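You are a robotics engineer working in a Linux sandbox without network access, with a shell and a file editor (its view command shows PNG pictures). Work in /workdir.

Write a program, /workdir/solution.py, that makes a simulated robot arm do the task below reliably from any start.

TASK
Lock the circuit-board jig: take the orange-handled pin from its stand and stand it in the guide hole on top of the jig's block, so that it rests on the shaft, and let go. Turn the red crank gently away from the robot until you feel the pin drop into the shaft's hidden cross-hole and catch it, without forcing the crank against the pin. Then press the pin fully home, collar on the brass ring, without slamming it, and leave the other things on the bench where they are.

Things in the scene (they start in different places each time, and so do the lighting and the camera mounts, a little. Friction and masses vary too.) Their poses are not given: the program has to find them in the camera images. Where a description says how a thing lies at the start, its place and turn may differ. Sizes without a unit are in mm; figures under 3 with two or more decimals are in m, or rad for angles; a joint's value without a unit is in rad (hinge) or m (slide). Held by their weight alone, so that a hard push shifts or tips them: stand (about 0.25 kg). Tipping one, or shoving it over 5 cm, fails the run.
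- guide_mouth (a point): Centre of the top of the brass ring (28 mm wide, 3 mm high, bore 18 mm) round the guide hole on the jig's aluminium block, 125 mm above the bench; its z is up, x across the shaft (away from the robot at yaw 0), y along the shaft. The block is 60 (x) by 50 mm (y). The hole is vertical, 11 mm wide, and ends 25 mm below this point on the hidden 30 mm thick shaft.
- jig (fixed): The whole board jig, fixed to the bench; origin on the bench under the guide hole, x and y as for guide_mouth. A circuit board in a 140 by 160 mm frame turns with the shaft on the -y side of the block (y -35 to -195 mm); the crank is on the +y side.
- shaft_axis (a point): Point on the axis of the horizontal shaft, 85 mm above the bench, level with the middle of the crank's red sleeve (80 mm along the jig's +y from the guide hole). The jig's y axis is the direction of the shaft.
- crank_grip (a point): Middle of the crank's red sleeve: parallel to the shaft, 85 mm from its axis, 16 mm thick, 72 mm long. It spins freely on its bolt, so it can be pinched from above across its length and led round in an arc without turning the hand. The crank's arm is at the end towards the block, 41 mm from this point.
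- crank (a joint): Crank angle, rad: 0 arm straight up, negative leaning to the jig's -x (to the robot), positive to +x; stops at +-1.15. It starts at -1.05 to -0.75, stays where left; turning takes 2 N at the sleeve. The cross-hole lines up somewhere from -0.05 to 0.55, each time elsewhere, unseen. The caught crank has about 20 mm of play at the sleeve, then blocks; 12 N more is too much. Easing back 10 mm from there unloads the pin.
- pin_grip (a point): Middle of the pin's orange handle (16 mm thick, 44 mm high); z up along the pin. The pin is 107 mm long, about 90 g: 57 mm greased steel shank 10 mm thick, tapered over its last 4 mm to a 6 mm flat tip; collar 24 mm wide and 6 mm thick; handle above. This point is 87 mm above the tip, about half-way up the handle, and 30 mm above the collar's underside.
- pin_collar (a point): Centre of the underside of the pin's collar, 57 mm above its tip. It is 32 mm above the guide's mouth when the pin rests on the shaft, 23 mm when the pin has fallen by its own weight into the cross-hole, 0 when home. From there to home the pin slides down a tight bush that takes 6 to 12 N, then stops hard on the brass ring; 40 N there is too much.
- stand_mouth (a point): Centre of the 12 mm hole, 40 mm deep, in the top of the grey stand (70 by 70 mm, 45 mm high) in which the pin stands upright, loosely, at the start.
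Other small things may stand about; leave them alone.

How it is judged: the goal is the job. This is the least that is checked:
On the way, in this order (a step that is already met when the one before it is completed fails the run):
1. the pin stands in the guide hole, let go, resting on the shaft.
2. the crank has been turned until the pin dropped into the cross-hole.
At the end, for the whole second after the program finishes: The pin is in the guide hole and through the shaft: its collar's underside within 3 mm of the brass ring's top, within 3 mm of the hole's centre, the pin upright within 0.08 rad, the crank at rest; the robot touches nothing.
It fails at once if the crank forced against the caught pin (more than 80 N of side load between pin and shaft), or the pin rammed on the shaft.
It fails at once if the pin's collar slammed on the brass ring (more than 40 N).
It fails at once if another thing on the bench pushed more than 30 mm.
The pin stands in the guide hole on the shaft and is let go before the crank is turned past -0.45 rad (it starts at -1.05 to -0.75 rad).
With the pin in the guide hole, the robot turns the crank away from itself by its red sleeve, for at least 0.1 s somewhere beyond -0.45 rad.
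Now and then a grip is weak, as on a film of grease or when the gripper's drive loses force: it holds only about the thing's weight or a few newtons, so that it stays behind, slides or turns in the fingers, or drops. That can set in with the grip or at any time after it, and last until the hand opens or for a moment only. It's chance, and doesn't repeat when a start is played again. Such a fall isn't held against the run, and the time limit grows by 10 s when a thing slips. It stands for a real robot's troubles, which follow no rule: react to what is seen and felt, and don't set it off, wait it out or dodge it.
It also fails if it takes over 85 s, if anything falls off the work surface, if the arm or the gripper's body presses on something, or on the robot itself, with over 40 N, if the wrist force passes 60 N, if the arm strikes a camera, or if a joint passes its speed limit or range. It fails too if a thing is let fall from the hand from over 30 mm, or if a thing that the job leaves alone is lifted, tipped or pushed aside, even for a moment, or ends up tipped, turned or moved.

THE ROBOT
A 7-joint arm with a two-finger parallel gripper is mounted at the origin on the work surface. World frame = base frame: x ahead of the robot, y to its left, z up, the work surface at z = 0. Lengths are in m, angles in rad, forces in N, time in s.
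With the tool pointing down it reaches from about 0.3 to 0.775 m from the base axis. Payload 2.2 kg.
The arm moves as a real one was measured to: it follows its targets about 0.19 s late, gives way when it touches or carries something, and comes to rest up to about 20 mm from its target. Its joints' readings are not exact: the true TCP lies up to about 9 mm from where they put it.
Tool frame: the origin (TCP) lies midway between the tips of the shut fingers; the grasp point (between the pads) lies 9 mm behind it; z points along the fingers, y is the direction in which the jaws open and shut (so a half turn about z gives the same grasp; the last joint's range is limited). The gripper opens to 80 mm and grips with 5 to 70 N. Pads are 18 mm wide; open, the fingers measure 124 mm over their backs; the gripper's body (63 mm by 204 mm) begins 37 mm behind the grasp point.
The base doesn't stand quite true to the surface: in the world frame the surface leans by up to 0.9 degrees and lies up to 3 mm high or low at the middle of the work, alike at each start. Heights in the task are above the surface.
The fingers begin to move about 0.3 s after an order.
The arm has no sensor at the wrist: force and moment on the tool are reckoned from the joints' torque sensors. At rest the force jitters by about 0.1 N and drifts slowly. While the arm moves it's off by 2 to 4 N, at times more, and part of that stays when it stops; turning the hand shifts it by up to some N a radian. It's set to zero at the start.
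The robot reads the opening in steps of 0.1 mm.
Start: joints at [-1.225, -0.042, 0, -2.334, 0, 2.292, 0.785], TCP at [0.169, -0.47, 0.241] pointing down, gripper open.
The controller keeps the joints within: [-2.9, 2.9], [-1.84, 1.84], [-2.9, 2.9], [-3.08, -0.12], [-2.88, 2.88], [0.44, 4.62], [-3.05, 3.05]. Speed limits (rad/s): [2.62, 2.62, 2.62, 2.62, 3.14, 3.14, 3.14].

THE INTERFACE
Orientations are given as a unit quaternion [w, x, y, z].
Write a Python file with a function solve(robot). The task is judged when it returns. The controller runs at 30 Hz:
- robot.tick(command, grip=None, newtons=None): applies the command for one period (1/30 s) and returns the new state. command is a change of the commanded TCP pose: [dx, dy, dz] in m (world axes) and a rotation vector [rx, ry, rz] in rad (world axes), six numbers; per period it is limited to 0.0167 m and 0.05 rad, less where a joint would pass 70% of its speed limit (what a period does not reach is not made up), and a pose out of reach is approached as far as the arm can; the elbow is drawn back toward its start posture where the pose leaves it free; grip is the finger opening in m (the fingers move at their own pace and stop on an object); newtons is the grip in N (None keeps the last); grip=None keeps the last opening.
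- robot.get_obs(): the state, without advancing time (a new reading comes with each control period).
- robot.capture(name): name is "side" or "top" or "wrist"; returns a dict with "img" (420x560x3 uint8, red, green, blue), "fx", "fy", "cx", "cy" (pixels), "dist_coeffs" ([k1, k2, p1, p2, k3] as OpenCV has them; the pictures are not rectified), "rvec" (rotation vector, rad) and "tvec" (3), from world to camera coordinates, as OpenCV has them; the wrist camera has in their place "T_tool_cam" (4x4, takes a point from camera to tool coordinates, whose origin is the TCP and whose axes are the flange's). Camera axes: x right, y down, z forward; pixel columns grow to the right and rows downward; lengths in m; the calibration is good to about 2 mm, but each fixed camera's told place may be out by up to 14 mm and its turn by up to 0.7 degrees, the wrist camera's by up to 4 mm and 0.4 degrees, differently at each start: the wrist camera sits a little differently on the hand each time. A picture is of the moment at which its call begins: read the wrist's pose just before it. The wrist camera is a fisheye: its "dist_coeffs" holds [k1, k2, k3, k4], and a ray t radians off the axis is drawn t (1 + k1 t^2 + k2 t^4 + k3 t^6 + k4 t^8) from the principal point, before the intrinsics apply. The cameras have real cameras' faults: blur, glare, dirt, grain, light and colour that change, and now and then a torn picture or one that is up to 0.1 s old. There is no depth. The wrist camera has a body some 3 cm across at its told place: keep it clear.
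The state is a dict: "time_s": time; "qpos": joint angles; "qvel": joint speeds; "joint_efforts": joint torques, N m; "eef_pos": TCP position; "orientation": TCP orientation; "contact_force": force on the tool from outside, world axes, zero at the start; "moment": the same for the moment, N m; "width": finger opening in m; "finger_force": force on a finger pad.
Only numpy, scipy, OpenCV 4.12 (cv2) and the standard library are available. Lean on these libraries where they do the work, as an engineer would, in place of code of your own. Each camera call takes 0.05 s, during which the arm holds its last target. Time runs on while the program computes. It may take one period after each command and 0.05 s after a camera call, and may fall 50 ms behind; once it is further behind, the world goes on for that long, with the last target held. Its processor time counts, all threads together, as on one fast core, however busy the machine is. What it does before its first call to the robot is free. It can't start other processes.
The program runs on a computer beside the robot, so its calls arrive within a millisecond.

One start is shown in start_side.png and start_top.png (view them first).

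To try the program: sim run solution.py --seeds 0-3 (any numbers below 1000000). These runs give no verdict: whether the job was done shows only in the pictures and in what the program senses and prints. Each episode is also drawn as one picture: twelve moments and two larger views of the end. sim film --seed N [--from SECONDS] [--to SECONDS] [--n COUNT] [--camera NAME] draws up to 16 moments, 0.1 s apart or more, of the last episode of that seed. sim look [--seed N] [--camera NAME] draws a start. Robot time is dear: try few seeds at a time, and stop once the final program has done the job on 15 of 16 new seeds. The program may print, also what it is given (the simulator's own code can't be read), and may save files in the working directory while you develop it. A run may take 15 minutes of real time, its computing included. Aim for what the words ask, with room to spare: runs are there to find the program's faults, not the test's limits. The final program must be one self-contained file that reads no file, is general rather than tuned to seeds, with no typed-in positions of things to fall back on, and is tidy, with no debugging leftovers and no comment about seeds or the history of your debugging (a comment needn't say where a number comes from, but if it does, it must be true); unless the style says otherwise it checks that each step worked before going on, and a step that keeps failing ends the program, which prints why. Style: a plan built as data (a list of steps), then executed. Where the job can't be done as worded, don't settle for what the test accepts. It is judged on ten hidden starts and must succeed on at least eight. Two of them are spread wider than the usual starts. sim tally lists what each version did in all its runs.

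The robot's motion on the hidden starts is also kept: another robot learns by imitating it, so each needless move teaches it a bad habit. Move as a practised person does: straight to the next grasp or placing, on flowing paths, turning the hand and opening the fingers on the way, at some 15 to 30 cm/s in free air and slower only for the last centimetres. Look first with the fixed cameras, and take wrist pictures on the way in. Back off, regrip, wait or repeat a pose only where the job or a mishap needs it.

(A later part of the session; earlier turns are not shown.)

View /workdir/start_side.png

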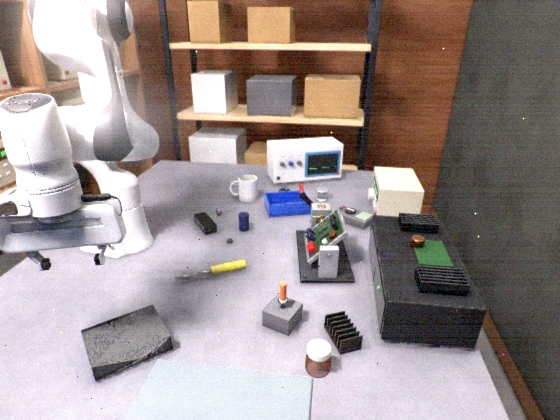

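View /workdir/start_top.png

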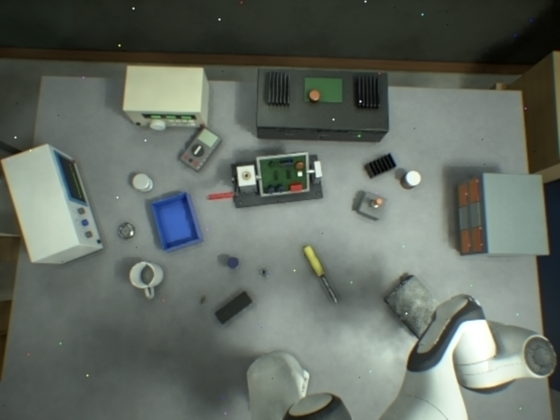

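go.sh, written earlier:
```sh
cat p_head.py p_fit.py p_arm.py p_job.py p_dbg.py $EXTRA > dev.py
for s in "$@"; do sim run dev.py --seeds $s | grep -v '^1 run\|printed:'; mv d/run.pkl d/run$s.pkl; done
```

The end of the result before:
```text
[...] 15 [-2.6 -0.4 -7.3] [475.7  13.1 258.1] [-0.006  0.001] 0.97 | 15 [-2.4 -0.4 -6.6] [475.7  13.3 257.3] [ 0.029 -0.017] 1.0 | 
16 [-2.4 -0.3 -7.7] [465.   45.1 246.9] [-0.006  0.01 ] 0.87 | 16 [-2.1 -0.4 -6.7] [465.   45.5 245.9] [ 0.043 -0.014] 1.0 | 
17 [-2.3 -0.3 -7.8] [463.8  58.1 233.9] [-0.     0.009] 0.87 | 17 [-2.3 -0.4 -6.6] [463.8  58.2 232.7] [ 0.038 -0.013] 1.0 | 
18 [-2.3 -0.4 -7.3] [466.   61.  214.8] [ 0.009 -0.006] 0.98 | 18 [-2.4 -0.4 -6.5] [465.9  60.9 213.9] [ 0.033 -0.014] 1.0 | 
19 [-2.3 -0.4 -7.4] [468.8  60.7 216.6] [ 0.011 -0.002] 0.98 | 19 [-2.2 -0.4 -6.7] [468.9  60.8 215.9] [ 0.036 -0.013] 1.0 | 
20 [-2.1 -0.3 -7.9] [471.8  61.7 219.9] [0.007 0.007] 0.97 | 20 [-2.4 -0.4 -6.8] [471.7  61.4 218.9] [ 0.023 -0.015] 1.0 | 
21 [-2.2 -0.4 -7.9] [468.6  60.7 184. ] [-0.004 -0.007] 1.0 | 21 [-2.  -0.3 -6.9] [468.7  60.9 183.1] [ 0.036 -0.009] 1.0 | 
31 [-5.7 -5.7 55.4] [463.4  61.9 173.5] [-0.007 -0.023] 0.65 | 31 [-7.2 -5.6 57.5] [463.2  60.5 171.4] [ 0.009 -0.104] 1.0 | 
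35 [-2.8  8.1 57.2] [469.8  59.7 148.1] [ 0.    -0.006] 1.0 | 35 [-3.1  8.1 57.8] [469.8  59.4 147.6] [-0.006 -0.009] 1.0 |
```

```bash
cd /workdir; cat > t4.py <<'E'
exec(open('dev.py').read())
import pickle,types
np.set_printoptions(suppress=True,linewidth=200)
L,S,j=pickle.load(open('d/run2.pkl','rb'))
def hid(view,points):
    R,p=view.tool; d=(points-view.eye)@R
    return d[:,0]<-1.12*d[:,2]
I=[]
for i,h in ((21,.062),(35,.030),(13,0),(12,0),(16,0),(20,0)):
    n,o,c,sp,f=S[i]; R=Rotation.from_quat(o['orientation'],scalar_first=True).as_matrix();p=o['eef_pos']
    v=View(c,(R,p))
    if h:
        m,_,sh=fit_pose(v,block_edges,j['mouth'],about_z(j['yaw']),.02,[1e-4,1e-4,.1],hid);print(m,sh);g=m+h*UP;R1=np.eye(3)
        _,pts,nn=handle_edges(v.eye,g,R1)[0]
        print((find_edges(v,orangeness,pts,nn,.002)[0]*1e3).round(1))
    else: g,R1,_=fit_pose(v,handle_edges,p+.009*UP,np.eye(3),.02,[.2,.2,1e-4],hid)
    k=8;im=cv2.resize(c['img'][205:310,228:298,::-1],None,fx=k,fy=k,interpolation=cv2.INTER_CUBIC);im=np.clip(im*(240/np.percentile(im,99)),0,255).astype('u1')
    for r,a,b in ((.008,.063,.107),(.012,.057,.063),(.005,.004,.057),(.003,0,.004)):
        for u in (v.project(cylinder_outline(v.eye,g,R1,r,a-GRIP_H,b-GRIP_H)[0])-[228,205]+.5)*k: cv2.circle(im,(int(u[0]),int(u[1])),1,(0,255,0),-1)
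    I.append(im)
cv2.imwrite('a.png',np.vstack([np.hstack(I[:3]),np.hstack(I[3:])]))
E
python3 t4.py
```

View /workdir/a.png

```text
[0.47000594 0.0615371  0.12358336] 0.618421052631579
[-0.8 -0.7 -0.6 -0.5 -0.5 -0.2 -0.3 -0.1 -0.1 -0.2 -0.1  0.1 -0.7  0.5  0.3  0.1 -0.2 -0.9 -1.7 -2.2 -2.6 -2.6 -2.6 -2.8 -2.  -1.6 -1.2 -1.1 -0.8 -1.2 -1.3 -1.3 -1.4 -1.3 -1.2 -0.9 -0.9 -1.  -1.2
 -0.9  0.5  0.8  0.9  1.   1.   1.1  1.   1.   1.   1.   1.1  1.1]
[0.47091141 0.06239701 0.12552909] 0.631578947368421
[-1.  -0.4 -0.3 -0.5 -0.2 -0.1  0.1  0.1 -0.1 -0.8  0.5 -0.2 -0.5 -0.4 -0.7 -0.7 -0.9 -1.2 -1.1 -1.3 -1.3 -1.4 -1.2 -1.3 -1.2 -1.2 -0.9 -0.8 -0.6 -0.7 -0.6 -0.4 -0.4 -0.6 -1.  -0.6 -1.2 -1.  -0.7
 -0.4 -0.2 -0.4 -0.3  0.1  0.1 -0.1 -0.2 -0.2 -0.1 -0.  -0.  -0. ]
```

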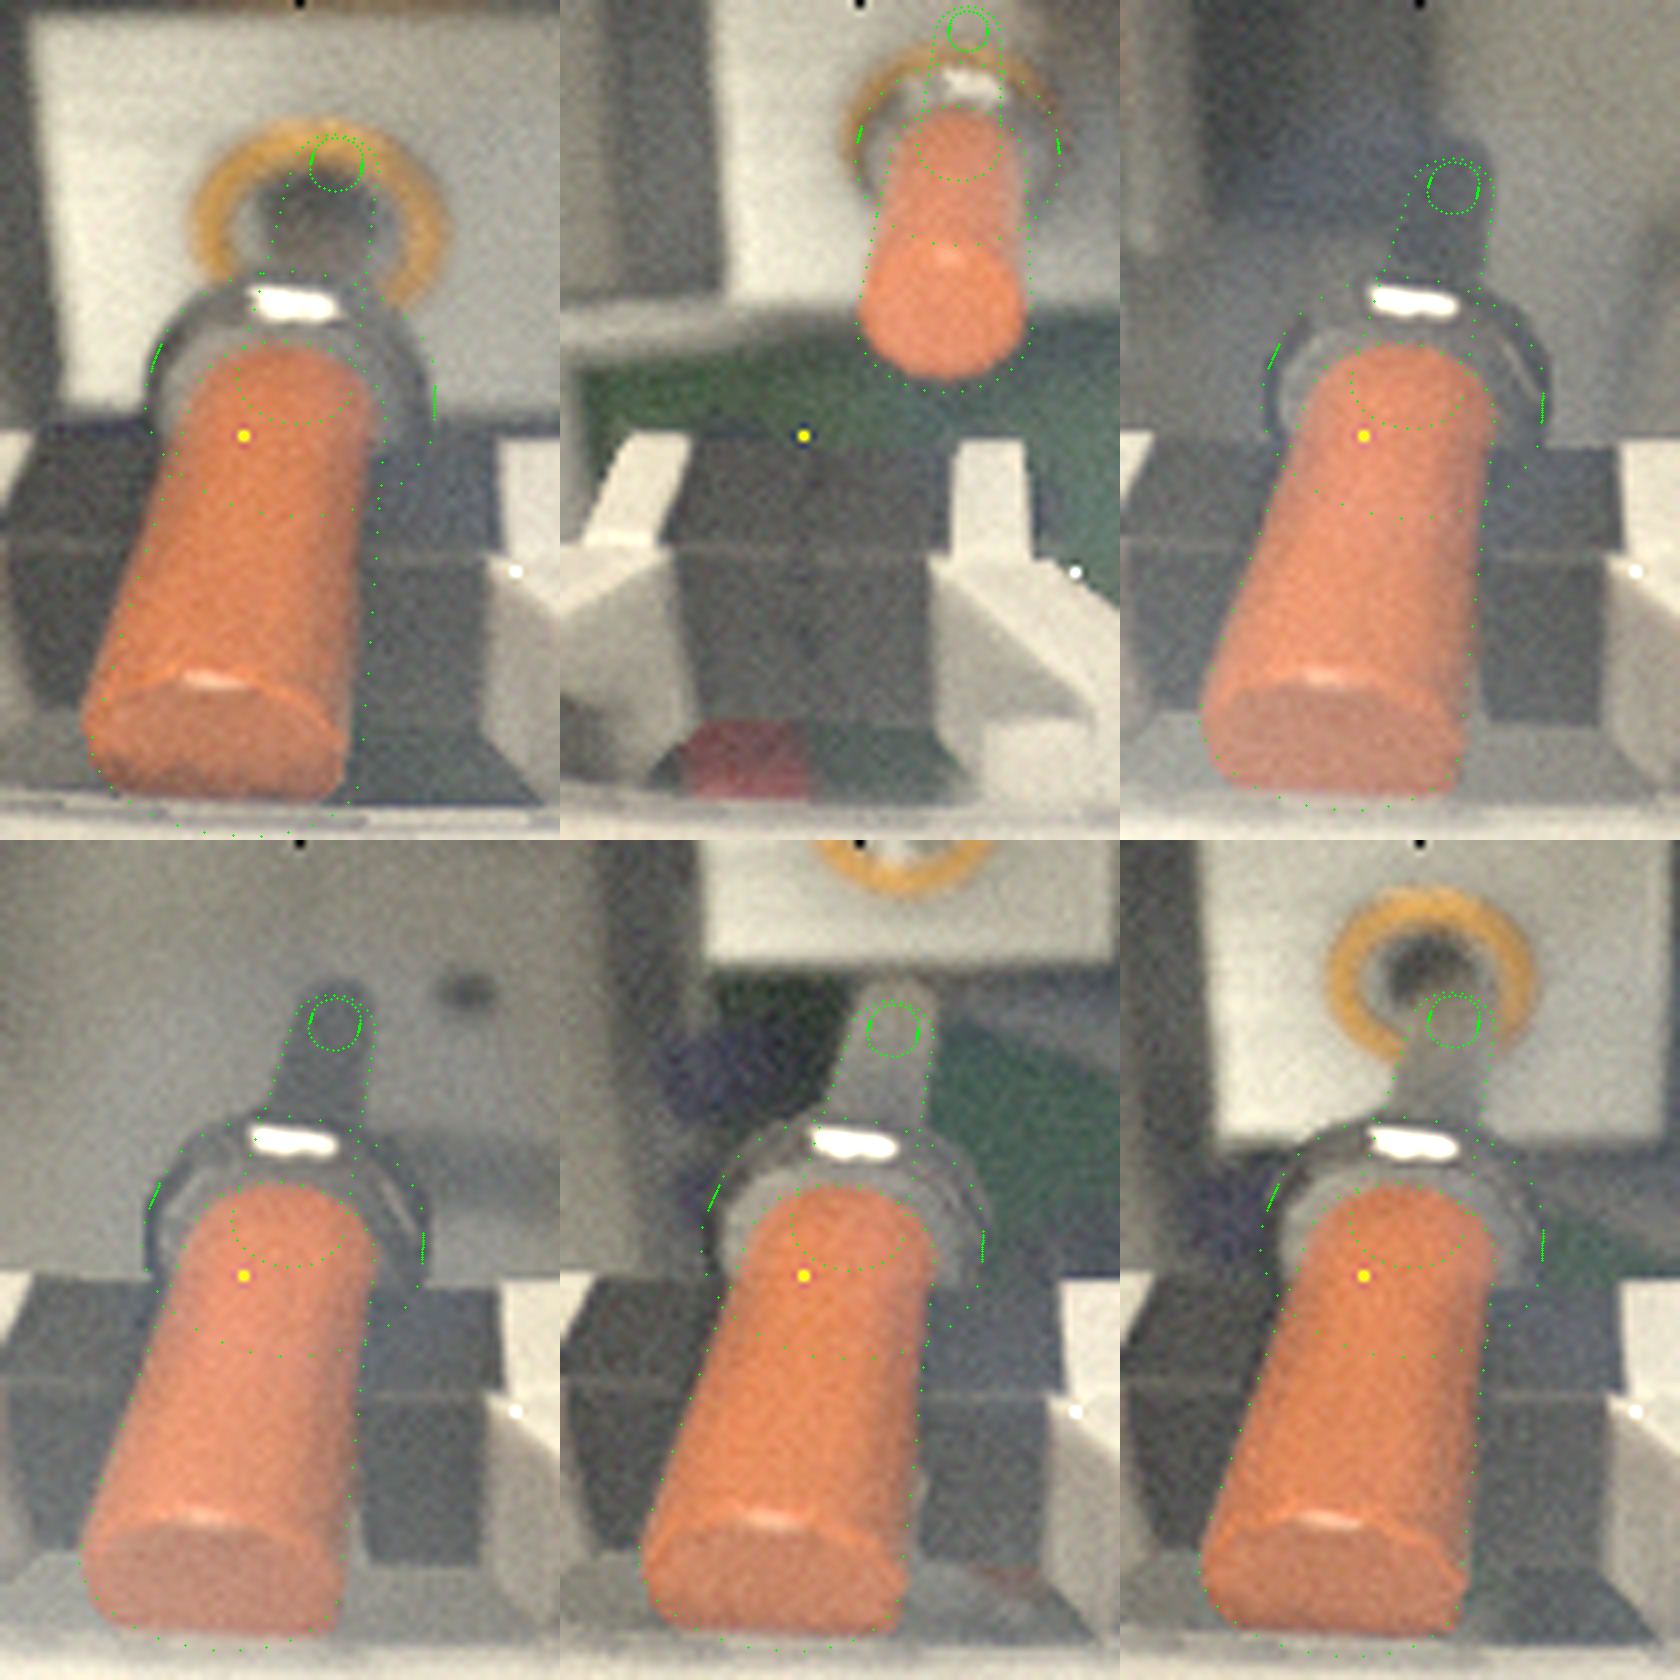

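```bash
cd /workdir; python3 - <<'E'
import re
s=open('p_fit.py').read()
s=s.replace('''def handle_edges(eye, grip, R):
    return [(orangeness, *cylinder_outline(eye, grip, R, HANDLE_R, HANDLE_H - GRIP_H, PIN_H - GRIP_H))]
''','''def sameness(profiles):
    """For steel, which may be lighter or darker than what is behind it."""
    inside = profiles[:, :3].mean(1, keepdims=True)
    smooth = ndimage.gaussian_filter1d(profiles, 1.5, axis=1)
    return -np.linalg.norm(smooth - inside, axis=2) / (np.percentile(profiles, 90) + 10)


def in_line_with(eye, points, centre, R, radius, low, high):
    """Which lines of sight to the points pass through a cylinder along R's z axis."""
    origin, rays = (eye - centre) @ R, (points - eye) @ R
    ends = np.sort((np.array([[low], [high]]) - origin[2]) / (rays[:, 2] + 1e-12), axis=0)
    nearest = np.clip(-(rays[:, :2] @ origin[:2]) / np.sum(rays[:, :2] ** 2, axis=1), *ends)
    return np.linalg.norm(origin[:2] + nearest[:, None] * rays[:, :2], axis=1) < radius


# A model gives, for an eye and a pose, its outlines, each with the feature that falls off across it.

def handle_edges(eye, grip, R):
    return [(orangeness, *cylinder_outline(eye, grip, R, *HANDLE))]


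def pin_edges(eye, grip, R):
    steel = []
    for part, other in ((COLLAR, SHANK), (SHANK, COLLAR)):
        points, normals = cylinder_outline(eye, grip, R, *part)
        free = ~(in_line_with(eye, points, grip, R, *other) | in_line_with(eye, points, grip, R, *HANDLE))
        steel.append((points[free], normals[free]))
    return handle_edges(eye, grip, R) + [(sameness, *joined(steel))]
''')
open('p_fit.py','w').write(s)
s=open('p_head.py').read()
s=s.replace('''SHANK_R, COLLAR_R, HANDLE_R = 0.005, 0.012, 0.008
COLLAR_H, HANDLE_H, GRIP_H, PIN_H = 0.057, 0.063, 0.087, 0.107   # above the pin's tip
''','''HANDLE_R = 0.008
COLLAR_H, GRIP_H, PIN_H = 0.057, 0.087, 0.107      # above the pin's tip
# The pin's parts as they show in pictures: radius, and both ends measured from the grip point.
SHANK, COLLAR, HANDLE = (0.005, -0.083, -0.030), (0.012, -0.030, -0.024), (HANDLE_R, -0.0235, 0.019)
BUSH_DEPTH = 0.023
''')
s=s.replace('''PAD_BACK = 0.009        # from the TCP back to the grasp point
''','''# The hand.
PAD_BACK = 0.009                                   # from the TCP back to the grasp point
OPENING = 0.046
PIN_GRIP_N, CRANK_GRIP_N, FULL_GRIP_N = 45, 25, 70
TOUCH_N, CATCH_N, CRANK_LIMIT_N, BUMP_N, PRESS_N = 4.5, 3.5, 10, 14, 21

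''')
s=s.replace('''    """A step did not work; `resume` names the step to go on from (default: the same)."""
''','''    """A step did not work; `resume` names the step to go on from (default: the same one)."""
''')
s=s.replace("0.3, 0.55, step)\n    flat = cv2.G","0.3, 0.66, step)\n    flat = cv2.G")
s=s.replace("lone = blob - cv2.filter2D(colour, -1, ring / ring.sum())","lone = blob - cv2.filter2D(colour + 2 * orange, -1, ring / ring.sum())")
open('p_head.py','w').write(s)
s=open('p_arm.py').read()
s=s[:s.index('class Arm:')]+'''class Arm:
    """Leads the TCP, trimming out what friction and load keep it from its aim."""

    LAG, INERTIA = 0.19, 0.014        # the response asked of the arm: INERTIA x'' + LAG x' + x = aim
    FREE, LEVEL, HELD = np.eye(3), np.diag([1.0, 1.0, 0.0]), np.zeros((3, 3))

    def __init__(self, robot):
        self.robot = robot
        self.past = []
        self.read(robot.get_obs())
        self.aim, self.yaw = self.pos, np.arctan2(self.R[1, 0], self.R[0, 0])
        self.lean = 0.0
        self.sent, self.sent_R, self.sent_time = self.pos, self.R, self.time
        self.due, self.due_rate = np.r_[self.aim, self.yaw, self.lean], np.zeros(5)
        self.trim, self.miss = np.zeros(6), np.zeros(6)
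        self.opening, self.newtons = None, None

    def read(self, state):
        self.time, self.pos = state["time_s"], np.array(state["eef_pos"])
        self.R = Rotation.from_quat(state["orientation"], scalar_first=True).as_matrix()
        self.width, self.squeeze = state["width"], state["finger_force"]
        self.past = self.past[-11:] + [(self.time, self.pos, np.array(state["contact_force"]))]

    def force(self, periods=3):
        return np.mean([force for _, _, force in self.past[-periods:]], axis=0)

    def velocity(self):
        time, pos, _ = self.past[-4:][0]
        return (self.pos - pos) / max(self.time - time, DT)

    def elapsed(self):
        return np.clip(self.time - self.sent_time, DT, 3 * DT)

    def fingers(self, opening, newtons=None):
        self.opening, self.newtons = opening, newtons

    def step(self, aim=None, trimmed=FREE):
        """One period. The position is trimmed only in the directions `trimmed` projects onto."""
        dt = self.elapsed()
        self.aim = self.aim if aim is None else aim
        miss = np.r_[limited(trimmed @ (self.due[:3] - self.pos), 0.010),
                     limited(turn_between(self.R, hand_pose(*self.due[3:])), 0.03) * trimmed.any()]
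        self.trim += 4.5 * dt * miss
        self.trim = np.r_[limited(self.trim[:3], 0.022), limited(self.trim[3:], 0.07)]
        self.miss += 0.6 * (miss - self.miss)
        extra = self.trim + 1.3 * self.miss
        shift = limited(self.aim + extra[:3] - self.sent, 0.016)
        want_R = Rotation.from_rotvec(extra[3:]).as_matrix() @ hand_pose(self.yaw, self.lean)
        turn = limited(turn_between(self.sent_R, want_R), 0.049)
        self.sent, self.sent_R = self.sent + shift, Rotation.from_rotvec(turn).as_matrix() @ self.sent_R
        self.sent_time = self.time
        self.follow(self.robot.tick(np.r_[shift, turn], self.opening, self.newtons))
        LOG.append((STEP[0], self.aim.copy(), self.sent.copy(), dict(self.robot.get_obs(), due=self.due.copy())))  #DBG

    def follow(self, state):
        """Take in a reading, and advance the pose that the arm should have by now."""
        span = min(state["time_s"] - self.time, 0.6)
        for _ in range(8):
            pull = np.r_[self.aim, self.yaw, self.lean] - self.due - self.LAG * self.due_rate
            self.due_rate += pull / self.INERTIA * span / 8
            self.due += self.due_rate * span / 8
        self.read(state)

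    def wait(self, seconds, until=lambda: False, trimmed=HELD):
        end = self.time + seconds
        while self.time < end and not until():
            self.step(trimmed=trimmed)
        return until()

    def look(self):
        self.follow(self.robot.get_obs())
        state = self.robot.get_obs()  #DBG
        shot = self.robot.capture("wrist")
        view = View(shot, (self.R, self.pos), np.linalg.norm(self.velocity()) + 0.07 * abs(self.due_rate[3]))
        SHOTS.append((STEP[0], state, shot, view.speed, []))  #DBG
        self.follow(self.robot.get_obs())
        return view

    def glide(self, way, yaw=None, lean=None, start_speed=0.2, end_speed=0.03, watch=None, turn_span=(0, 0.8)):
        """Follow a smooth curve guided by the points `way()`, which may shift as `watch` sees more.

        `watch(share of the way done)` is called a few times a second. The hand turns over `turn_span`.
        """
        first = np.array([self.yaw, self.lean])
        turn = np.array([self.yaw if yaw is None else yaw, self.lean if lean is None else lean]) - first
        guides = np.array([self.aim, *way()])
        degree = min(2, len(guides) - 1)
        knots = np.r_[[0] * degree, np.linspace(0, 1, len(guides) - degree + 1), [1] * degree]
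        blend = BSpline(knots, np.eye(len(guides)), degree)
        u = np.linspace(0, 1, 120)
        chords = np.diff(blend(u) @ guides, axis=0)
        ds = np.linalg.norm(chords, axis=1) + 1e-7
        s = np.r_[0, np.cumsum(ds)]
        done = s[1:] - ds / 2
        ramp = np.interp(done / s[-1], np.interp([0, 0.2, 0.8, 1], [0, 1], turn_span), [0, 1, 1, 0])
        turned = np.r_[0, np.cumsum(ramp * ds)] / np.sum(ramp * ds)
        bend = np.linalg.norm(np.gradient(unit(chords), axis=0), axis=1) / ds
        pace = np.min([np.sqrt(1.2 * done), start_speed + 1.8 * done, end_speed + 2.5 * (s[-1] - done),
                       np.sqrt(0.8 / (bend + 1e-6)), 1.3 * ds / (np.linalg.norm(turn) * np.diff(turned) + 1e-9)],
                      axis=0).clip(max=0.28)
        times = np.r_[0, np.cumsum(ds / ndimage.uniform_filter1d(pace, 7))]
        rest, clock, next_look = self.force(12), 0.0, self.time + 0.1
        while clock < times[-1]:
            clock += min(self.elapsed(), 2 * DT)
            guides[1:] += 0.2 * (np.array(way()) - guides[1:])
            self.yaw, self.lean = first + np.interp(clock, times, turned) * turn
            self.step(blend(np.interp(clock, times, u)) @ guides)
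            if min(np.linalg.norm(self.force() - rest), np.linalg.norm(self.force())) > BUMP_N:
                self.aim = self.pos + 0.01 * unit(self.force() - rest)
                self.wait(0.4)
                raise StepFailed("the hand met something on its way")
            if watch and self.time >= next_look:
                watch(np.interp(clock, times, s) / s[-1])
                next_look = self.time + 0.19

'''
s=s.replace('''def hand_down(yaw):
    """Tool orientation with the fingers down and the camera's side towards `yaw`."""
    return about_z(yaw) @ np.diag([1.0, -1.0, -1.0])''','''def hand_pose(yaw, lean=0.0):
    """Tool orientation: the camera's side faces `yaw`, and the fingers lean that way from straight down."""
    return Rotation.from_euler("ZXY", [yaw, np.pi, lean]).as_matrix()''')
s=re.sub(r'def ease.*?\n\n\n','',s,flags=re.S)
open('p_arm.py','w').write(s)
s=open('p_head.py').read()
s=s.replace("tool=None):","tool=None, speed=0.0):").replace("self.tool = tool\n","self.tool, self.speed = tool, speed\n")
open('p_head.py','w').write(s)
E
cat > p_job.py <<'E'

# ---------------------------------------------------------------- the job

def hand_clearance(jig, grasp, R):
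    """Least distance from the open hand and its camera to the jig's highest parts."""
    out = np.array([np.sin(jig.crank), 0, np.cos(jig.crank)])
    edge = 0.07 * np.array([out[2], 0, -out[0]])
    shaft, y = (AXIS_Z - MOUTH_Z) * UP, np.array([0, 1.0, 0])
    bars = [(shaft + CRANK_R * out + 0.035 * y, shaft + CRANK_R * out + 0.120 * y),
            (shaft + edge - 0.035 * y, shaft + edge - 0.195 * y),
            (shaft + edge - 0.195 * y, shaft - edge - 0.195 * y),
            ([-0.03, 0.02, -0.01], [0.03, 0.02, -0.01])]
    points = (jig.world(np.concatenate([np.linspace(a, b, 12) for a, b in bars])) - grasp) @ R
    boxes = [([0, 0, -0.087], [0.032, 0.102, 0.050]),                    # body
             ([0, 0, -0.014], [0.011, OPENING / 2 + 0.022, 0.023]),      # fingers
             ([0.067, 0.013, -0.082], [0.016, 0.016, 0.016])]            # camera
    return min(np.linalg.norm(np.maximum(abs(points - centre) - half, 0), axis=1).min()
               for centre, half in boxes) - SLEEVE_R


class Job:
    """What is known of the scene, and the steps that the plan is made of."""

    def __init__(self, robot):
        self.robot, self.arm = robot, Arm(robot)
        self.jig = self.mouth = self.pin = None
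        self.yaws, self.cranks = [], []
        self.pads = np.array([0, 0, -PAD_BACK])    # the grasp point, where the wrist camera puts it
        self.holds = []                            # recent (grip point, pin axis) in the tool frame
        self.first_hold = None
        self.nudges = [0.0, 0.0025, -0.0025, 0.0]  # offsets along the camera's line of sight, one per try
        self.drag = []                             # recent forces that turning the crank took
        self.free_force = np.zeros(3)
        self.pin_top = None                        # height at which the dropped pin was first touched

    # ---- seeing

    def behind_hand(self, view, points):
        R, p = view.tool
        eye, local = (view.eye - p) @ R, (points - p) @ R
        rays = (local - eye) / np.maximum(local[:, 2:] - eye[2], 1e-3)
        hidden = rays[:, 0] < -1.10
        for z in (-0.018, -0.009, 0.0):
            x, y, _ = (eye + rays * (z - eye[2])).T
            from_pad = abs(y - self.pads[1]) - self.arm.width / 2
            hidden |= (local[:, 2] > z) & (abs(x) < 0.012) & (from_pad > 0.001) & (from_pad < 0.025)
        return hidden

    def behind_hand_or_pin(self, view, points):
        hidden = self.behind_hand(view, points)
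        if self.holds:
            for radius, low, high in (SHANK, COLLAR, HANDLE):
                hidden |= in_line_with(view.eye, points, *self.held_pin(*view.tool), radius + 0.002, low - 0.004, high)
        return hidden

    def sight(self, view, model, guess, R, reach, turn_sd=1e-4):
        """The pose of a thing near a guess, or None if the picture does not show it well."""
        if unit(guess - view.eye) @ view.R[:, 2] < 0.65 or np.linalg.norm(guess - view.eye) > 0.36:
            return None
        if np.mean([self.behind_hand(view, part[1]).mean() for part in model(view.eye, guess, R)]) > 0.3:
            return None
        start = guess + coarse_match(view, model, guess, R, reach, self.behind_hand_or_pin)
        point, R, share = fit_pose(view, model, start, R, 0.02, [1e-4, 1e-4, turn_sd], self.behind_hand_or_pin)
        SHOTS[-1][-1].append((model.__name__, point, R, share))  #DBG
        return (point, R) if share > 0.6 and abs(point[2] - guess[2]) < 0.025 else None

    def sight_pin(self, view):
        seen = self.sight(view, handle_edges, self.pin.point, np.eye(3), self.pin.doubt())
        if seen:
            self.pin.add(view, seen[0])

    def sight_jig(self, view):
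        jig = self.jig
        seen = self.sight(view, block_edges, jig.mouth, about_z(jig.yaw), self.mouth.doubt(), 0.1)
        if not seen:
            return
        self.mouth.add(view, seen[0])
        self.yaws.append(np.arctan2(seen[1][1, 0], seen[1][0, 0]))
        jig.mouth, jig.yaw = self.mouth.point, np.median(self.yaws[-9:])
        seen = self.sight(view, sleeve_edges, jig.sleeve(jig.crank), about_z(jig.yaw), 0.02, 0.1)
        if seen:
            arc = np.arange(-1.15, -0.45, 0.004)
            rays = unit(np.array([jig.sleeve(angle) for angle in arc]) - view.eye)
            self.cranks.append(arc[np.argmax(rays @ (seen[0] - view.eye))])
            jig.crank = np.median(self.cranks[-5:])

    def hold(self):
        """The held pin's grip point and axis in the tool frame."""
        grip, axis = np.median(self.holds[-7:], axis=0)
        return grip, unit(axis)

    def held_pin(self, R, p):
        grip, axis = self.hold()
        across = unit(np.cross([0, 1, 0], axis))
        return p + R @ grip, R @ np.column_stack([across, np.cross(axis, across), axis])

    def tip(self, R, p):
        grip, axis = self.hold()
        return p + R @ (grip - GRIP_H * axis)

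    def sight_held(self, view):
        """Follow the pin in the fingers; returns how far it has slid out since it was gripped."""
        if self.arm.width < 0.010:
            raise StepFailed("the pin slipped out of the fingers", "find the pin again")
        R, p = view.tool
        grip, pin_R = self.held_pin(R, p)
        fits = []
        for slide in (0, -0.008, -0.016, 0.008):
            fits.append(fit_pose(view, pin_edges, grip + slide * pin_R[:, 2], pin_R, 0.01, [0.05] * 3,
                                 self.behind_hand, (0.003, 0.002, 0.0012)))
            if fits[-1][2] > 0.75:
                break
        point, pin_R, share = max(fits, key=lambda fit: fit[2])
        SHOTS[-1][-1].append(("pin_edges", point, pin_R, share))  #DBG
        if share > 0.55:
            if np.linalg.norm(point - grip) > 0.003:
                self.holds = []
            self.holds.append(((point - p) @ R, pin_R[:, 2] @ R))
        grip, axis = self.hold()
        return (self.first_hold - grip) @ axis

    # ---- the fingers

    def grasp(self, newtons):
        """Close on a 16 mm handle; says whether it is held firmly."""
        arm = self.arm
        arm.fingers(0.0, newtons)
        arm.wait(1.5, lambda: arm.width < 0.021, arm.FREE)
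        self.free_force = arm.force(8)
        firm = arm.wait(0.6, lambda: arm.squeeze > 0.6 * newtons)
        return firm and 0.012 < arm.width < 0.019

    def let_go(self):
        arm = self.arm
        arm.fingers(OPENING)
        self.holds = []
        if not arm.wait(2.0, lambda: arm.width > 0.026 and arm.squeeze < 1):
            raise StepFailed("the fingers did not open")

    # ---- the steps

    def survey(self):
        shots = [self.robot.capture("top") for _ in range(3)]
        top = View(dict(shots[0], img=np.median([shot["img"] for shot in shots], axis=0)))
        side = View(self.robot.capture("side"))
        self.jig = find_jig(top)
        if self.jig is None:
            raise StepFailed("the top camera does not show the jig")
        places = find_pin(top, side, self.jig)
        if not places:
            raise StepFailed("the fixed cameras do not show the pin")
        self.mouth, self.pin, self.other_places = Track(self.jig.mouth), Track(places[0]), places[1:]

    def take_pin(self):
        arm, jig, start = self.arm, self.jig, self.arm.aim
        square = jig.yaw + np.pi / 2               # the hand's turn for all the work at the jig
        yaw = max(square + np.arange(-16, 11) * 0.1, key=lambda turn: min(
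            hand_clearance(jig, self.pin.point, hand_pose(turn)), 0.022) - 0.005 * abs(turn - square))
        far = np.linalg.norm((start - self.pin.point)[:2]) > 0.012

        def way():
            goal = self.pin.point - hand_pose(yaw) @ self.pads
            return [goal + 0.17 * UP, goal + 0.06 * UP, goal] if far else [goal]

        def watch(_):
            if np.linalg.norm(arm.pos - self.pin.point) < 0.25:
                self.sight_pin(arm.look())
            if not self.pin.sightings and np.linalg.norm(arm.aim - self.pin.point) < 0.09:
                self.pin = Track(self.other_places.pop(0)) if self.other_places else self.pin
                arm.glide(lambda: [np.r_[arm.pos[:2], start[2]]], end_speed=0.1)
                raise StepFailed("the wrist camera does not show the pin where it was expected")

        arm.fingers(OPENING)
        arm.glide(way, yaw if far else None, 0.0, end_speed=0.02, watch=watch)
        if not self.grasp(PIN_GRIP_N):
            self.let_go()
            raise StepFailed("the grip on the pin is not firm")
        self.first_hold = (self.pin.point - arm.pos) @ arm.R
        self.holds = [(self.first_hold, UP @ arm.R)]
        self.sight_held(arm.look())
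        self.holds = self.holds[-1:]
        self.first_hold = self.holds[0][0]

    def carry_pin(self):
        arm, jig, start = self.arm, self.jig, self.arm.aim
        yaw, start_tip = jig.yaw + np.pi / 2, self.tip(arm.R, arm.pos)

        def way():
            goal = jig.mouth + 0.012 * UP - self.tip(hand_pose(yaw), 0)
            high = goal[2] + 0.055
            return [start + 0.10 * UP, np.r_[start[:2], high], np.r_[goal[:2], high], goal]

        def watch(_):
            view = arm.look()
            if self.sight_held(view) > 0.004 or arm.squeeze < 0.3 * PIN_GRIP_N:
                arm.fingers(0.0, FULL_GRIP_N)
                raised = self.tip(*view.tool)[2] - start_tip[2]
                if raised < 0.02:
                    arm.glide(lambda: [np.r_[start[:2], view.tool[1][2] - raised]])
                    self.let_go()
                    raise StepFailed("the grip weakened with the pin still in its stand", "take the pin")
            self.sight_jig(view)

        arm.glide(way, yaw, start_speed=0.04, watch=watch, turn_span=(0.3, 0.85))

    def stand_pin(self):
        arm, jig = self.arm, self.jig
        nudge = about_z(arm.yaw)[:, 0] * (self.nudges.pop(0) if self.nudges else 0.0)
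        rest, next_look, deadline, speed = arm.force(12), arm.time + 0.1, arm.time + 6, 0.03
        while arm.time < deadline:
            R = hand_pose(arm.yaw, arm.lean)
            off = self.tip(arm.R, arm.pos) - jig.mouth - nudge
            aimed_depth = jig.mouth[2] - self.tip(R, arm.aim)[2]
            if arm.force(2)[2] - rest[2] > TOUCH_N + (off[2] > -0.018) * 2 or aimed_depth > SHAFT_DEPTH + 0.012:
                break
            if arm.time >= next_look:
                view = arm.look()
                self.sight_held(view)
                self.sight_jig(view)
                next_look = arm.time + 0.19
            if off[2] > -0.004:
                lined_up = len(self.mouth.sightings) > 1 and np.linalg.norm(off[:2]) < 0.0015
                speed += 0.4 * ((0.035 if lined_up or off[2] < 0 or aimed_depth < -0.006 else 0.0) - speed)
                above = jig.mouth + nudge - self.tip(R, 0)
                shift = limited(arm.LEVEL @ (above - arm.aim), 0.001)
                arm.step(arm.aim + shift - speed * arm.elapsed() * UP, arm.FREE if off[2] > 0.002 else arm.LEVEL)
                rest = arm.force(12) if off[2] > 0.004 else rest
                entry = off  #DBG
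            else:
                arm.step(arm.aim - 0.035 * arm.elapsed() * UP, arm.HELD)
        arm.aim = np.r_[arm.aim[:2], arm.pos[2]]
        arm.step(trimmed=arm.HELD)
        self.sight_held(arm.look())
        depth = jig.mouth[2] - self.tip(arm.R, arm.pos)[2]
        print("entry", (locals().get("entry", UP) * 1e3).round(1), "depth", round(depth * 1e3, 1), "off", (off * 1e3).round(1), (arm.force() - rest).round(1), "hold", (self.hold()[0] * 1e3).round(1), self.hold()[1].round(3))  #DBG
        if depth < SHAFT_DEPTH - 0.008:
            back = arm.aim + (depth + 0.012) * UP
            arm.glide(lambda: [back])
            raise StepFailed("the pin did not go down the guide hole")
        self.pads[1] = self.hold()[0][1]
        self.let_go()

    def take_crank(self):
        arm, jig, start = self.arm, self.jig, self.arm.aim
        yaw = jig.yaw + np.pi / 2
        goal = jig.sleeve(jig.crank) - hand_pose(yaw) @ self.pads
        high = max(start[2], goal[2] + 0.045)
        way = [np.r_[jig.world([0, 0.05, 0])[:2], high], np.r_[goal[:2], high], goal + 0.02 * UP, goal]
        arm.fingers(OPENING)
        arm.glide(lambda: way if np.linalg.norm(goal - start) > 0.04 else [goal], yaw, end_speed=0.02)
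        if not self.grasp(CRANK_GRIP_N):
            self.let_go()
            raise StepFailed("the grip on the crank's sleeve is not firm")
        print("crank", round(jig.crank, 3), round(self.crank_in_hand(), 3), (arm.force() - self.free_force).round(1))  #DBG

    def crank_in_hand(self):
        """The crank's angle, from where the fingers are; they push it with the near pad."""
        arm = self.arm
        x = self.jig.local(arm.pos + arm.R @ self.pads)[0] - max(arm.width / 2 - SLEEVE_R, 0)
        return np.arcsin(np.clip(x / CRANK_R, -0.95, 0.95))

    def lead_crank(self, angle, speed):
        """One period along the sleeve's arc; returns the new angle aimed at."""
        ahead = angle + speed * DT / CRANK_R
        self.arm.step(self.arm.aim + self.jig.sleeve(ahead) - self.jig.sleeve(angle), Arm.HELD)
        self.jig.crank = self.crank_in_hand() if self.arm.width > 0.012 else self.jig.crank
        return ahead

    def turn_crank(self):
        arm, jig = self.arm, self.jig
        angle = began = jig.crank = self.crank_in_hand()
        speed, leads = 0.0, []
        while True:
            speed += 0.25 * (np.interp(angle, [-0.35, -0.05], [0.07, 0.028]) - speed)
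            angle = self.lead_crank(angle, speed)
            if not 0.012 < arm.width < 0.022:
                arm.aim = arm.pos
                self.let_go()
                raise StepFailed("the sleeve slipped in the fingers", "take the crank")
            ahead = unit(jig.sleeve(jig.crank + 0.01) - jig.sleeve(jig.crank))
            push = (self.free_force - arm.force()) @ ahead
            if jig.crank > began + 0.1:
                self.drag = self.drag[-45:] + [push]
            usual = np.median(self.drag[:-10]) if len(self.drag) > 20 else push
            if jig.crank > -0.1 and (push > usual + CATCH_N or push > CRANK_LIMIT_N):
                break
            if push > BUMP_N or angle - jig.crank > 0.45 or jig.crank > 0.95:
                arm.aim = arm.pos
                self.let_go()
                raise StepFailed(f"the crank stopped at {jig.crank:.2f} rad without the pin catching it", GIVE_UP)
        print("caught", round(jig.crank, 3), "lead", round(angle - jig.crank, 3), "push", round(push, 1), "usual", round(usual, 1))  #DBG
        blocked, deadline = jig.crank, arm.time + 2
        angle = self.lead_crank(angle, (blocked - angle) * CRANK_R / DT)
        while jig.crank > blocked - 0.007 / CRANK_R and angle > blocked - 0.028 / CRANK_R and arm.time < deadline:
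            angle = self.lead_crank(angle, -0.035)
        self.let_go()
        print("eased", round((blocked - jig.crank) * 85, 1))  #DBG

    def press_pin(self):
        arm, jig, start = self.arm, self.jig, self.arm.pos
        home = jig.mouth + (PIN_H - COLLAR_H) * UP - hand_pose(arm.yaw)[:, 1] * self.pads[1]
        above = home + (BUSH_DEPTH + 0.016) * UP
        if np.linalg.norm((start - above)[:2]) > 0.02:
            arm.aim = start
            arm.glide(lambda: [np.r_[start[:2], above[2] + 0.015], above + 0.018 * UP, above],
                      watch=lambda _: arm.pos[2] > start[2] + 0.004 and arm.fingers(0.0, CRANK_GRIP_N))
        if not arm.wait(1.5, lambda: arm.width < 0.004, arm.FREE):
            raise StepFailed("the fingers did not shut")
        rest, trim, push = arm.force(12), arm.trim.copy(), 0.0
        while push < PRESS_N and arm.aim[2] > home[2] - 0.05:
            clear = push < 3 and arm.pos[2] > home[2] + BUSH_DEPTH + 0.007
            if clear:
                rest, trim = arm.force(12), arm.trim.copy()
            elif self.pin_top is None and push > 3 and arm.velocity()[2] > -0.012:
                self.pin_top = arm.pos[2]
            speed = 0.035 if arm.pos[2] > home[2] + 0.012 else 0.022
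            arm.step(arm.aim - speed * DT * UP, arm.FREE if clear else 0.4 * arm.LEVEL)
            push = arm.force(2)[2] - rest[2]
        stop = arm.pos[2]
        arm.aim, arm.trim = np.r_[arm.aim[:2], stop], trim
        arm.wait(0.15)
        arm.glide(lambda: [above + 0.015 * UP], end_speed=0.05)
        travel = 0.0 if self.pin_top is None else self.pin_top - stop
        gap = self.collar_gap()
        print("travel", round(travel * 1e3, 1), "stop", round((stop - home[2]) * 1e3, 1), "gap", round(gap * 1e3, 1))  #DBG
        if stop > home[2] + BUSH_DEPTH - 0.006:
            self.pin_top = None
            raise StepFailed("the pin does not go down into the cross-hole", "take the crank")
        if travel < BUSH_DEPTH - 0.002 and gap > 0.002:
            raise StepFailed("the pin stopped short of the brass ring")

    def collar_gap(self):
        """Height of the collar above the ring, from where the sight line to the handle meets the hole's axis."""
        view = self.arm.look()
        home = self.jig.mouth + (GRIP_H - COLLAR_H) * UP
        seen = self.sight(view, handle_edges, home, np.eye(3), 0.014)
        if not seen:
            return np.inf
        ray = seen[0] - view.eye
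        return view.eye[2] + ray[2] * ((home - view.eye)[:2] @ ray[:2]) / (ray[:2] @ ray[:2]) - home[2]

    def find_pin_again(self):
        raise StepFailed("not yet", GIVE_UP)


GIVE_UP = "give up"
PLAN = [("survey the bench", Job.survey), ("take the pin", Job.take_pin), ("carry the pin", Job.carry_pin),
        ("stand the pin in the guide", Job.stand_pin), ("take the crank", Job.take_crank),
        ("turn the crank", Job.turn_crank), ("press the pin home", Job.press_pin), (None, None),
        ("find the pin again", Job.find_pin_again)]


def solve(robot):
    job = Job(robot)
    i, fails = 0, 0
    try:
        while PLAN[i][0]:
            STEP[0] = PLAN[i][0]
            try:
                PLAN[i][1](job); i += 1
            except StepFailed as e:
                print("FAIL", round(job.arm.time, 1), PLAN[i][0], e)
                fails += 1
                if e.resume == GIVE_UP or fails > 3: return
                if e.resume: i = [n for n, _ in PLAN].index(e.resume)
    finally:
        dump(job)
E
sed -i "s/((a-o\['eef_pos'\])\*1e3).round(1),/((a-o['eef_pos'])*1e3).round(1),'miss',((o['due'][:3]-o['eef_pos'])*1e3).round(1),/" lg.py
sed -i "s/f'| {m\[:5\]} {(p\*1e3).round(1)} {s:.2f}'/f'| {m[:5]} {(p*1e3).round(1)} {s:.2f}' if m!='pin_edges' else f'| held {((p-v.tool[1])@v.tool[0]*1e3).round(1)} {(R[:,2]@v.tool[0]).round(3)[:2]} {s:.2f}'/" sh.py
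bash go.sh 5; python3 sh.py 5; python3 lg.py 5 4 take carry stand turn press
```

```text
seed 5: stopped at 3.27 s: the program stopped with an error, or used up its computing time (3.27 s, 0.38 s of it while the program computed)
  peaks (forces smoothed over 0.04 s; joint_speed as a share of its limit): {'wrist_N': 2.92, 'joint_speed': 0.27}
    Traceback (most recent call last):
      File "/workdir/dev.py", line 871, in solve
        PLAN[i][1](job); i += 1
        ~~~~~~~~~~^^^^^
      File "/workdir/dev.py", line 685, in take_pin
        arm.glide(way, yaw if far else None, 0.0, end_speed=0.02, watch=watch)
        ~~~~~~~~~^^^^^^^^^^^^^^^^^^^^^^^^^^^^^^^^^^^^^^^^^^^^^^^^^^^^^^^^^^^^^
      File "/workdir/dev.py", line 509, in glide
        watch(np.interp(clock, times, s) / s[-1])
        ~~~~~^^^^^^^^^^^^^^^^^^^^^^^^^^^^^^^^^^^^
      File "/workdir/dev.py", line 678, in watch
        self.sight_pin(arm.look())
        ~~~~~~~~~~~~~~^^^^^^^^^^^^
      File "/workdir/dev.py", line 579, in sight_pin
        seen = self.sight(view, handle_edges, self.pin.point, np.eye(3), self.pin.doubt())
                                                                         ^^^^^^^^^^^^^^
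    AttributeError: 'Track' object has no attribute 'doubt'
    cands [(0.162, [0.549, 0.261]), (0.04, [0.582, 0.438]), (0.035, [0.24, -0.57])]
seed 5 drawn, picture: /workdir/pics/film_25_5.png
0 take the pin 3.22 v0.41 [483. 119. 232.]
take t 0.62 [ 169.3 -469.9  237.3] aim [3.4 6.5 0.1] miss [3.3 6.4 0.1] tr [0. 0. 0.] F [-0.1  0.  -0. ] [-3.  7.] w80.5 f0
take t 0.75 [ 171.2 -467.8  236.4] aim [18.4 37.   1.7] miss [ 5.2 11.6  1.2] tr [ 9. 17.  1.] F [-2.  -2.9  0.7] [-3.  8.] w80.5 f0
take t 0.88 [ 189.5 -444.   231.9] aim [13.9 39.9  6.6] miss [-3.3  6.7  6. ] tr [ 6. 24.  7.] F [-0.9 -2.4 -1.3] [-7. 11.] w80.5 f0
take t 1.02 [ 213.7 -406.6  233.9] aim [ 4.8 31.5  5.2] miss [-14.4  -5.4   4.5] tr [-10.  13.  11.] F [ 2.9 -0.3 -0.1] [-10.   9.] w71.3 f0
take t 1.15 [ 220.9 -377.7  243.2] aim [14.5 35.  -3.6] miss [-6.6 -5.5 -4.2] tr [-15.   4.   5.] F [ 1.4 -2.9  1.5] [-5. -8.] w58.2 f0
take t 1.28 [ 222.5 -353.6  246.2] aim [30.  44.1 -6.2] miss [ 8.1  1.8 -6.8] tr [-1.  8. -7.] F [-1.8 -2.2  0.5] [  3. -12.] w47.4 f0
take t 1.42 [ 240.4 -321.2  239. ] aim [29.5 44.9  1.3] miss [7.3 2.1 0.8] tr [12. 14. -4.] F [-1.3 -4.7 -0.2] [3. 6.] w46.1 f0
take t 1.55 [ 274.6 -281.   233.8] aim [12.5 37.7  6.8] miss [-9.7 -5.   6.4] tr [-2.  8.  8.] F [ 0.3 -2.   0.2] [-10.  10.] w45.9 f0
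take t 1.68 [ 297.4 -247.1  237.7] aim [ 6.8 37.   3. ] miss [-15.3  -5.6   2.8] tr [-15.   3.   8.] F [ 2.7 -0.4 -0.3] [-9. -8.] w45.9 f0
take t 1.82 [ 302.1 -221.   243.2] aim [19.4 44.  -2.4] miss [-2.7  1.4 -2.5] tr [-19.   5.   3.] F [-0.9 -2.3 -0.8] [ 11. -16.] w45.9 f0
take t 1.95 [ 306.3 -189.6  243.9] aim [32.4 45.8 -3.2] miss [10.2  3.2 -3.2] tr [ 0. 13. -2.] F [-3.9 -3.9  0.7] [16. -6.] w45.9 f0
take t 2.08 [ 326.4 -149.9  242.4] aim [29.5 39.2 -2. ] miss [ 7.4 -3.3 -1.7] tr [10.  9. -3.] F [-1.6 -2.1 -1.1] [ 9. -8.] w45.9 f0
take t 2.22 [ 350.2 -110.9  241.1] aim [22.9 33.4 -1. ] miss [ 0.8 -9.1 -0.6] tr [ 5. -5. -1.] F [-0.2  0.1 -0.1] [ -2. -15.] w45.9 f0
take t 2.35 [367.6 -84.6 240.2] aim [22.8 40.2 -0.7] miss [ 0.7 -2.3 -0.1] tr [ 1. -7. -1.] F [-0.7 -2.7  1.3] [-4. -2.] w45.9 f0
take t 2.48 [380.4 -62.9 239.4] aim [27.2 51.7 -0.6] miss [5.1 9.2 0.3] tr [7. 9. 0.] F [-0.4 -5.3  0.7] [-2. 10.] w45.9 f0
take t 2.62 [398.7 -25.2 240.3] aim [26.1 47.1 -2.5] miss [ 4.   4.6 -1.3] tr [11. 18. -1.] F [-0.6 -7.7 -0.6] [6. 5.] w45.9 f0
take t 2.75 [418.3  23.7 241.7] aim [23.7 31.3 -5.2] miss [  1.6 -11.2  -3.7] tr [10. -1. -5.] F [-1.6 -2.7  0. ] [ 8. -4.] w45.9 f0
take t 2.88 [434.3  55.4 239.6] aim [24.9 32.8 -4.8] miss [ 2.8 -9.8 -2.8] tr [ 10. -12.  -7.] F [-1.7 -2.9 -0.1] [ 2. -2.] w45.9 f0
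take t 3.02 [451.1  70.9 234.8] aim [25.3 50.4 -2.2] miss [3.2 7.8 0.3] tr [14. -1. -6.] F [-0.1 -6.3  0. ] [-3.  6.] w45.9 f0
take t 3.15 [472.   96.3 232.1] aim [21.6 58.1 -2.3] miss [-0.5 15.6  1. ] tr [12. 17. -3.] F [-0.2 -8.6  0.2] [ 0. -0.] w45.9 f0
```

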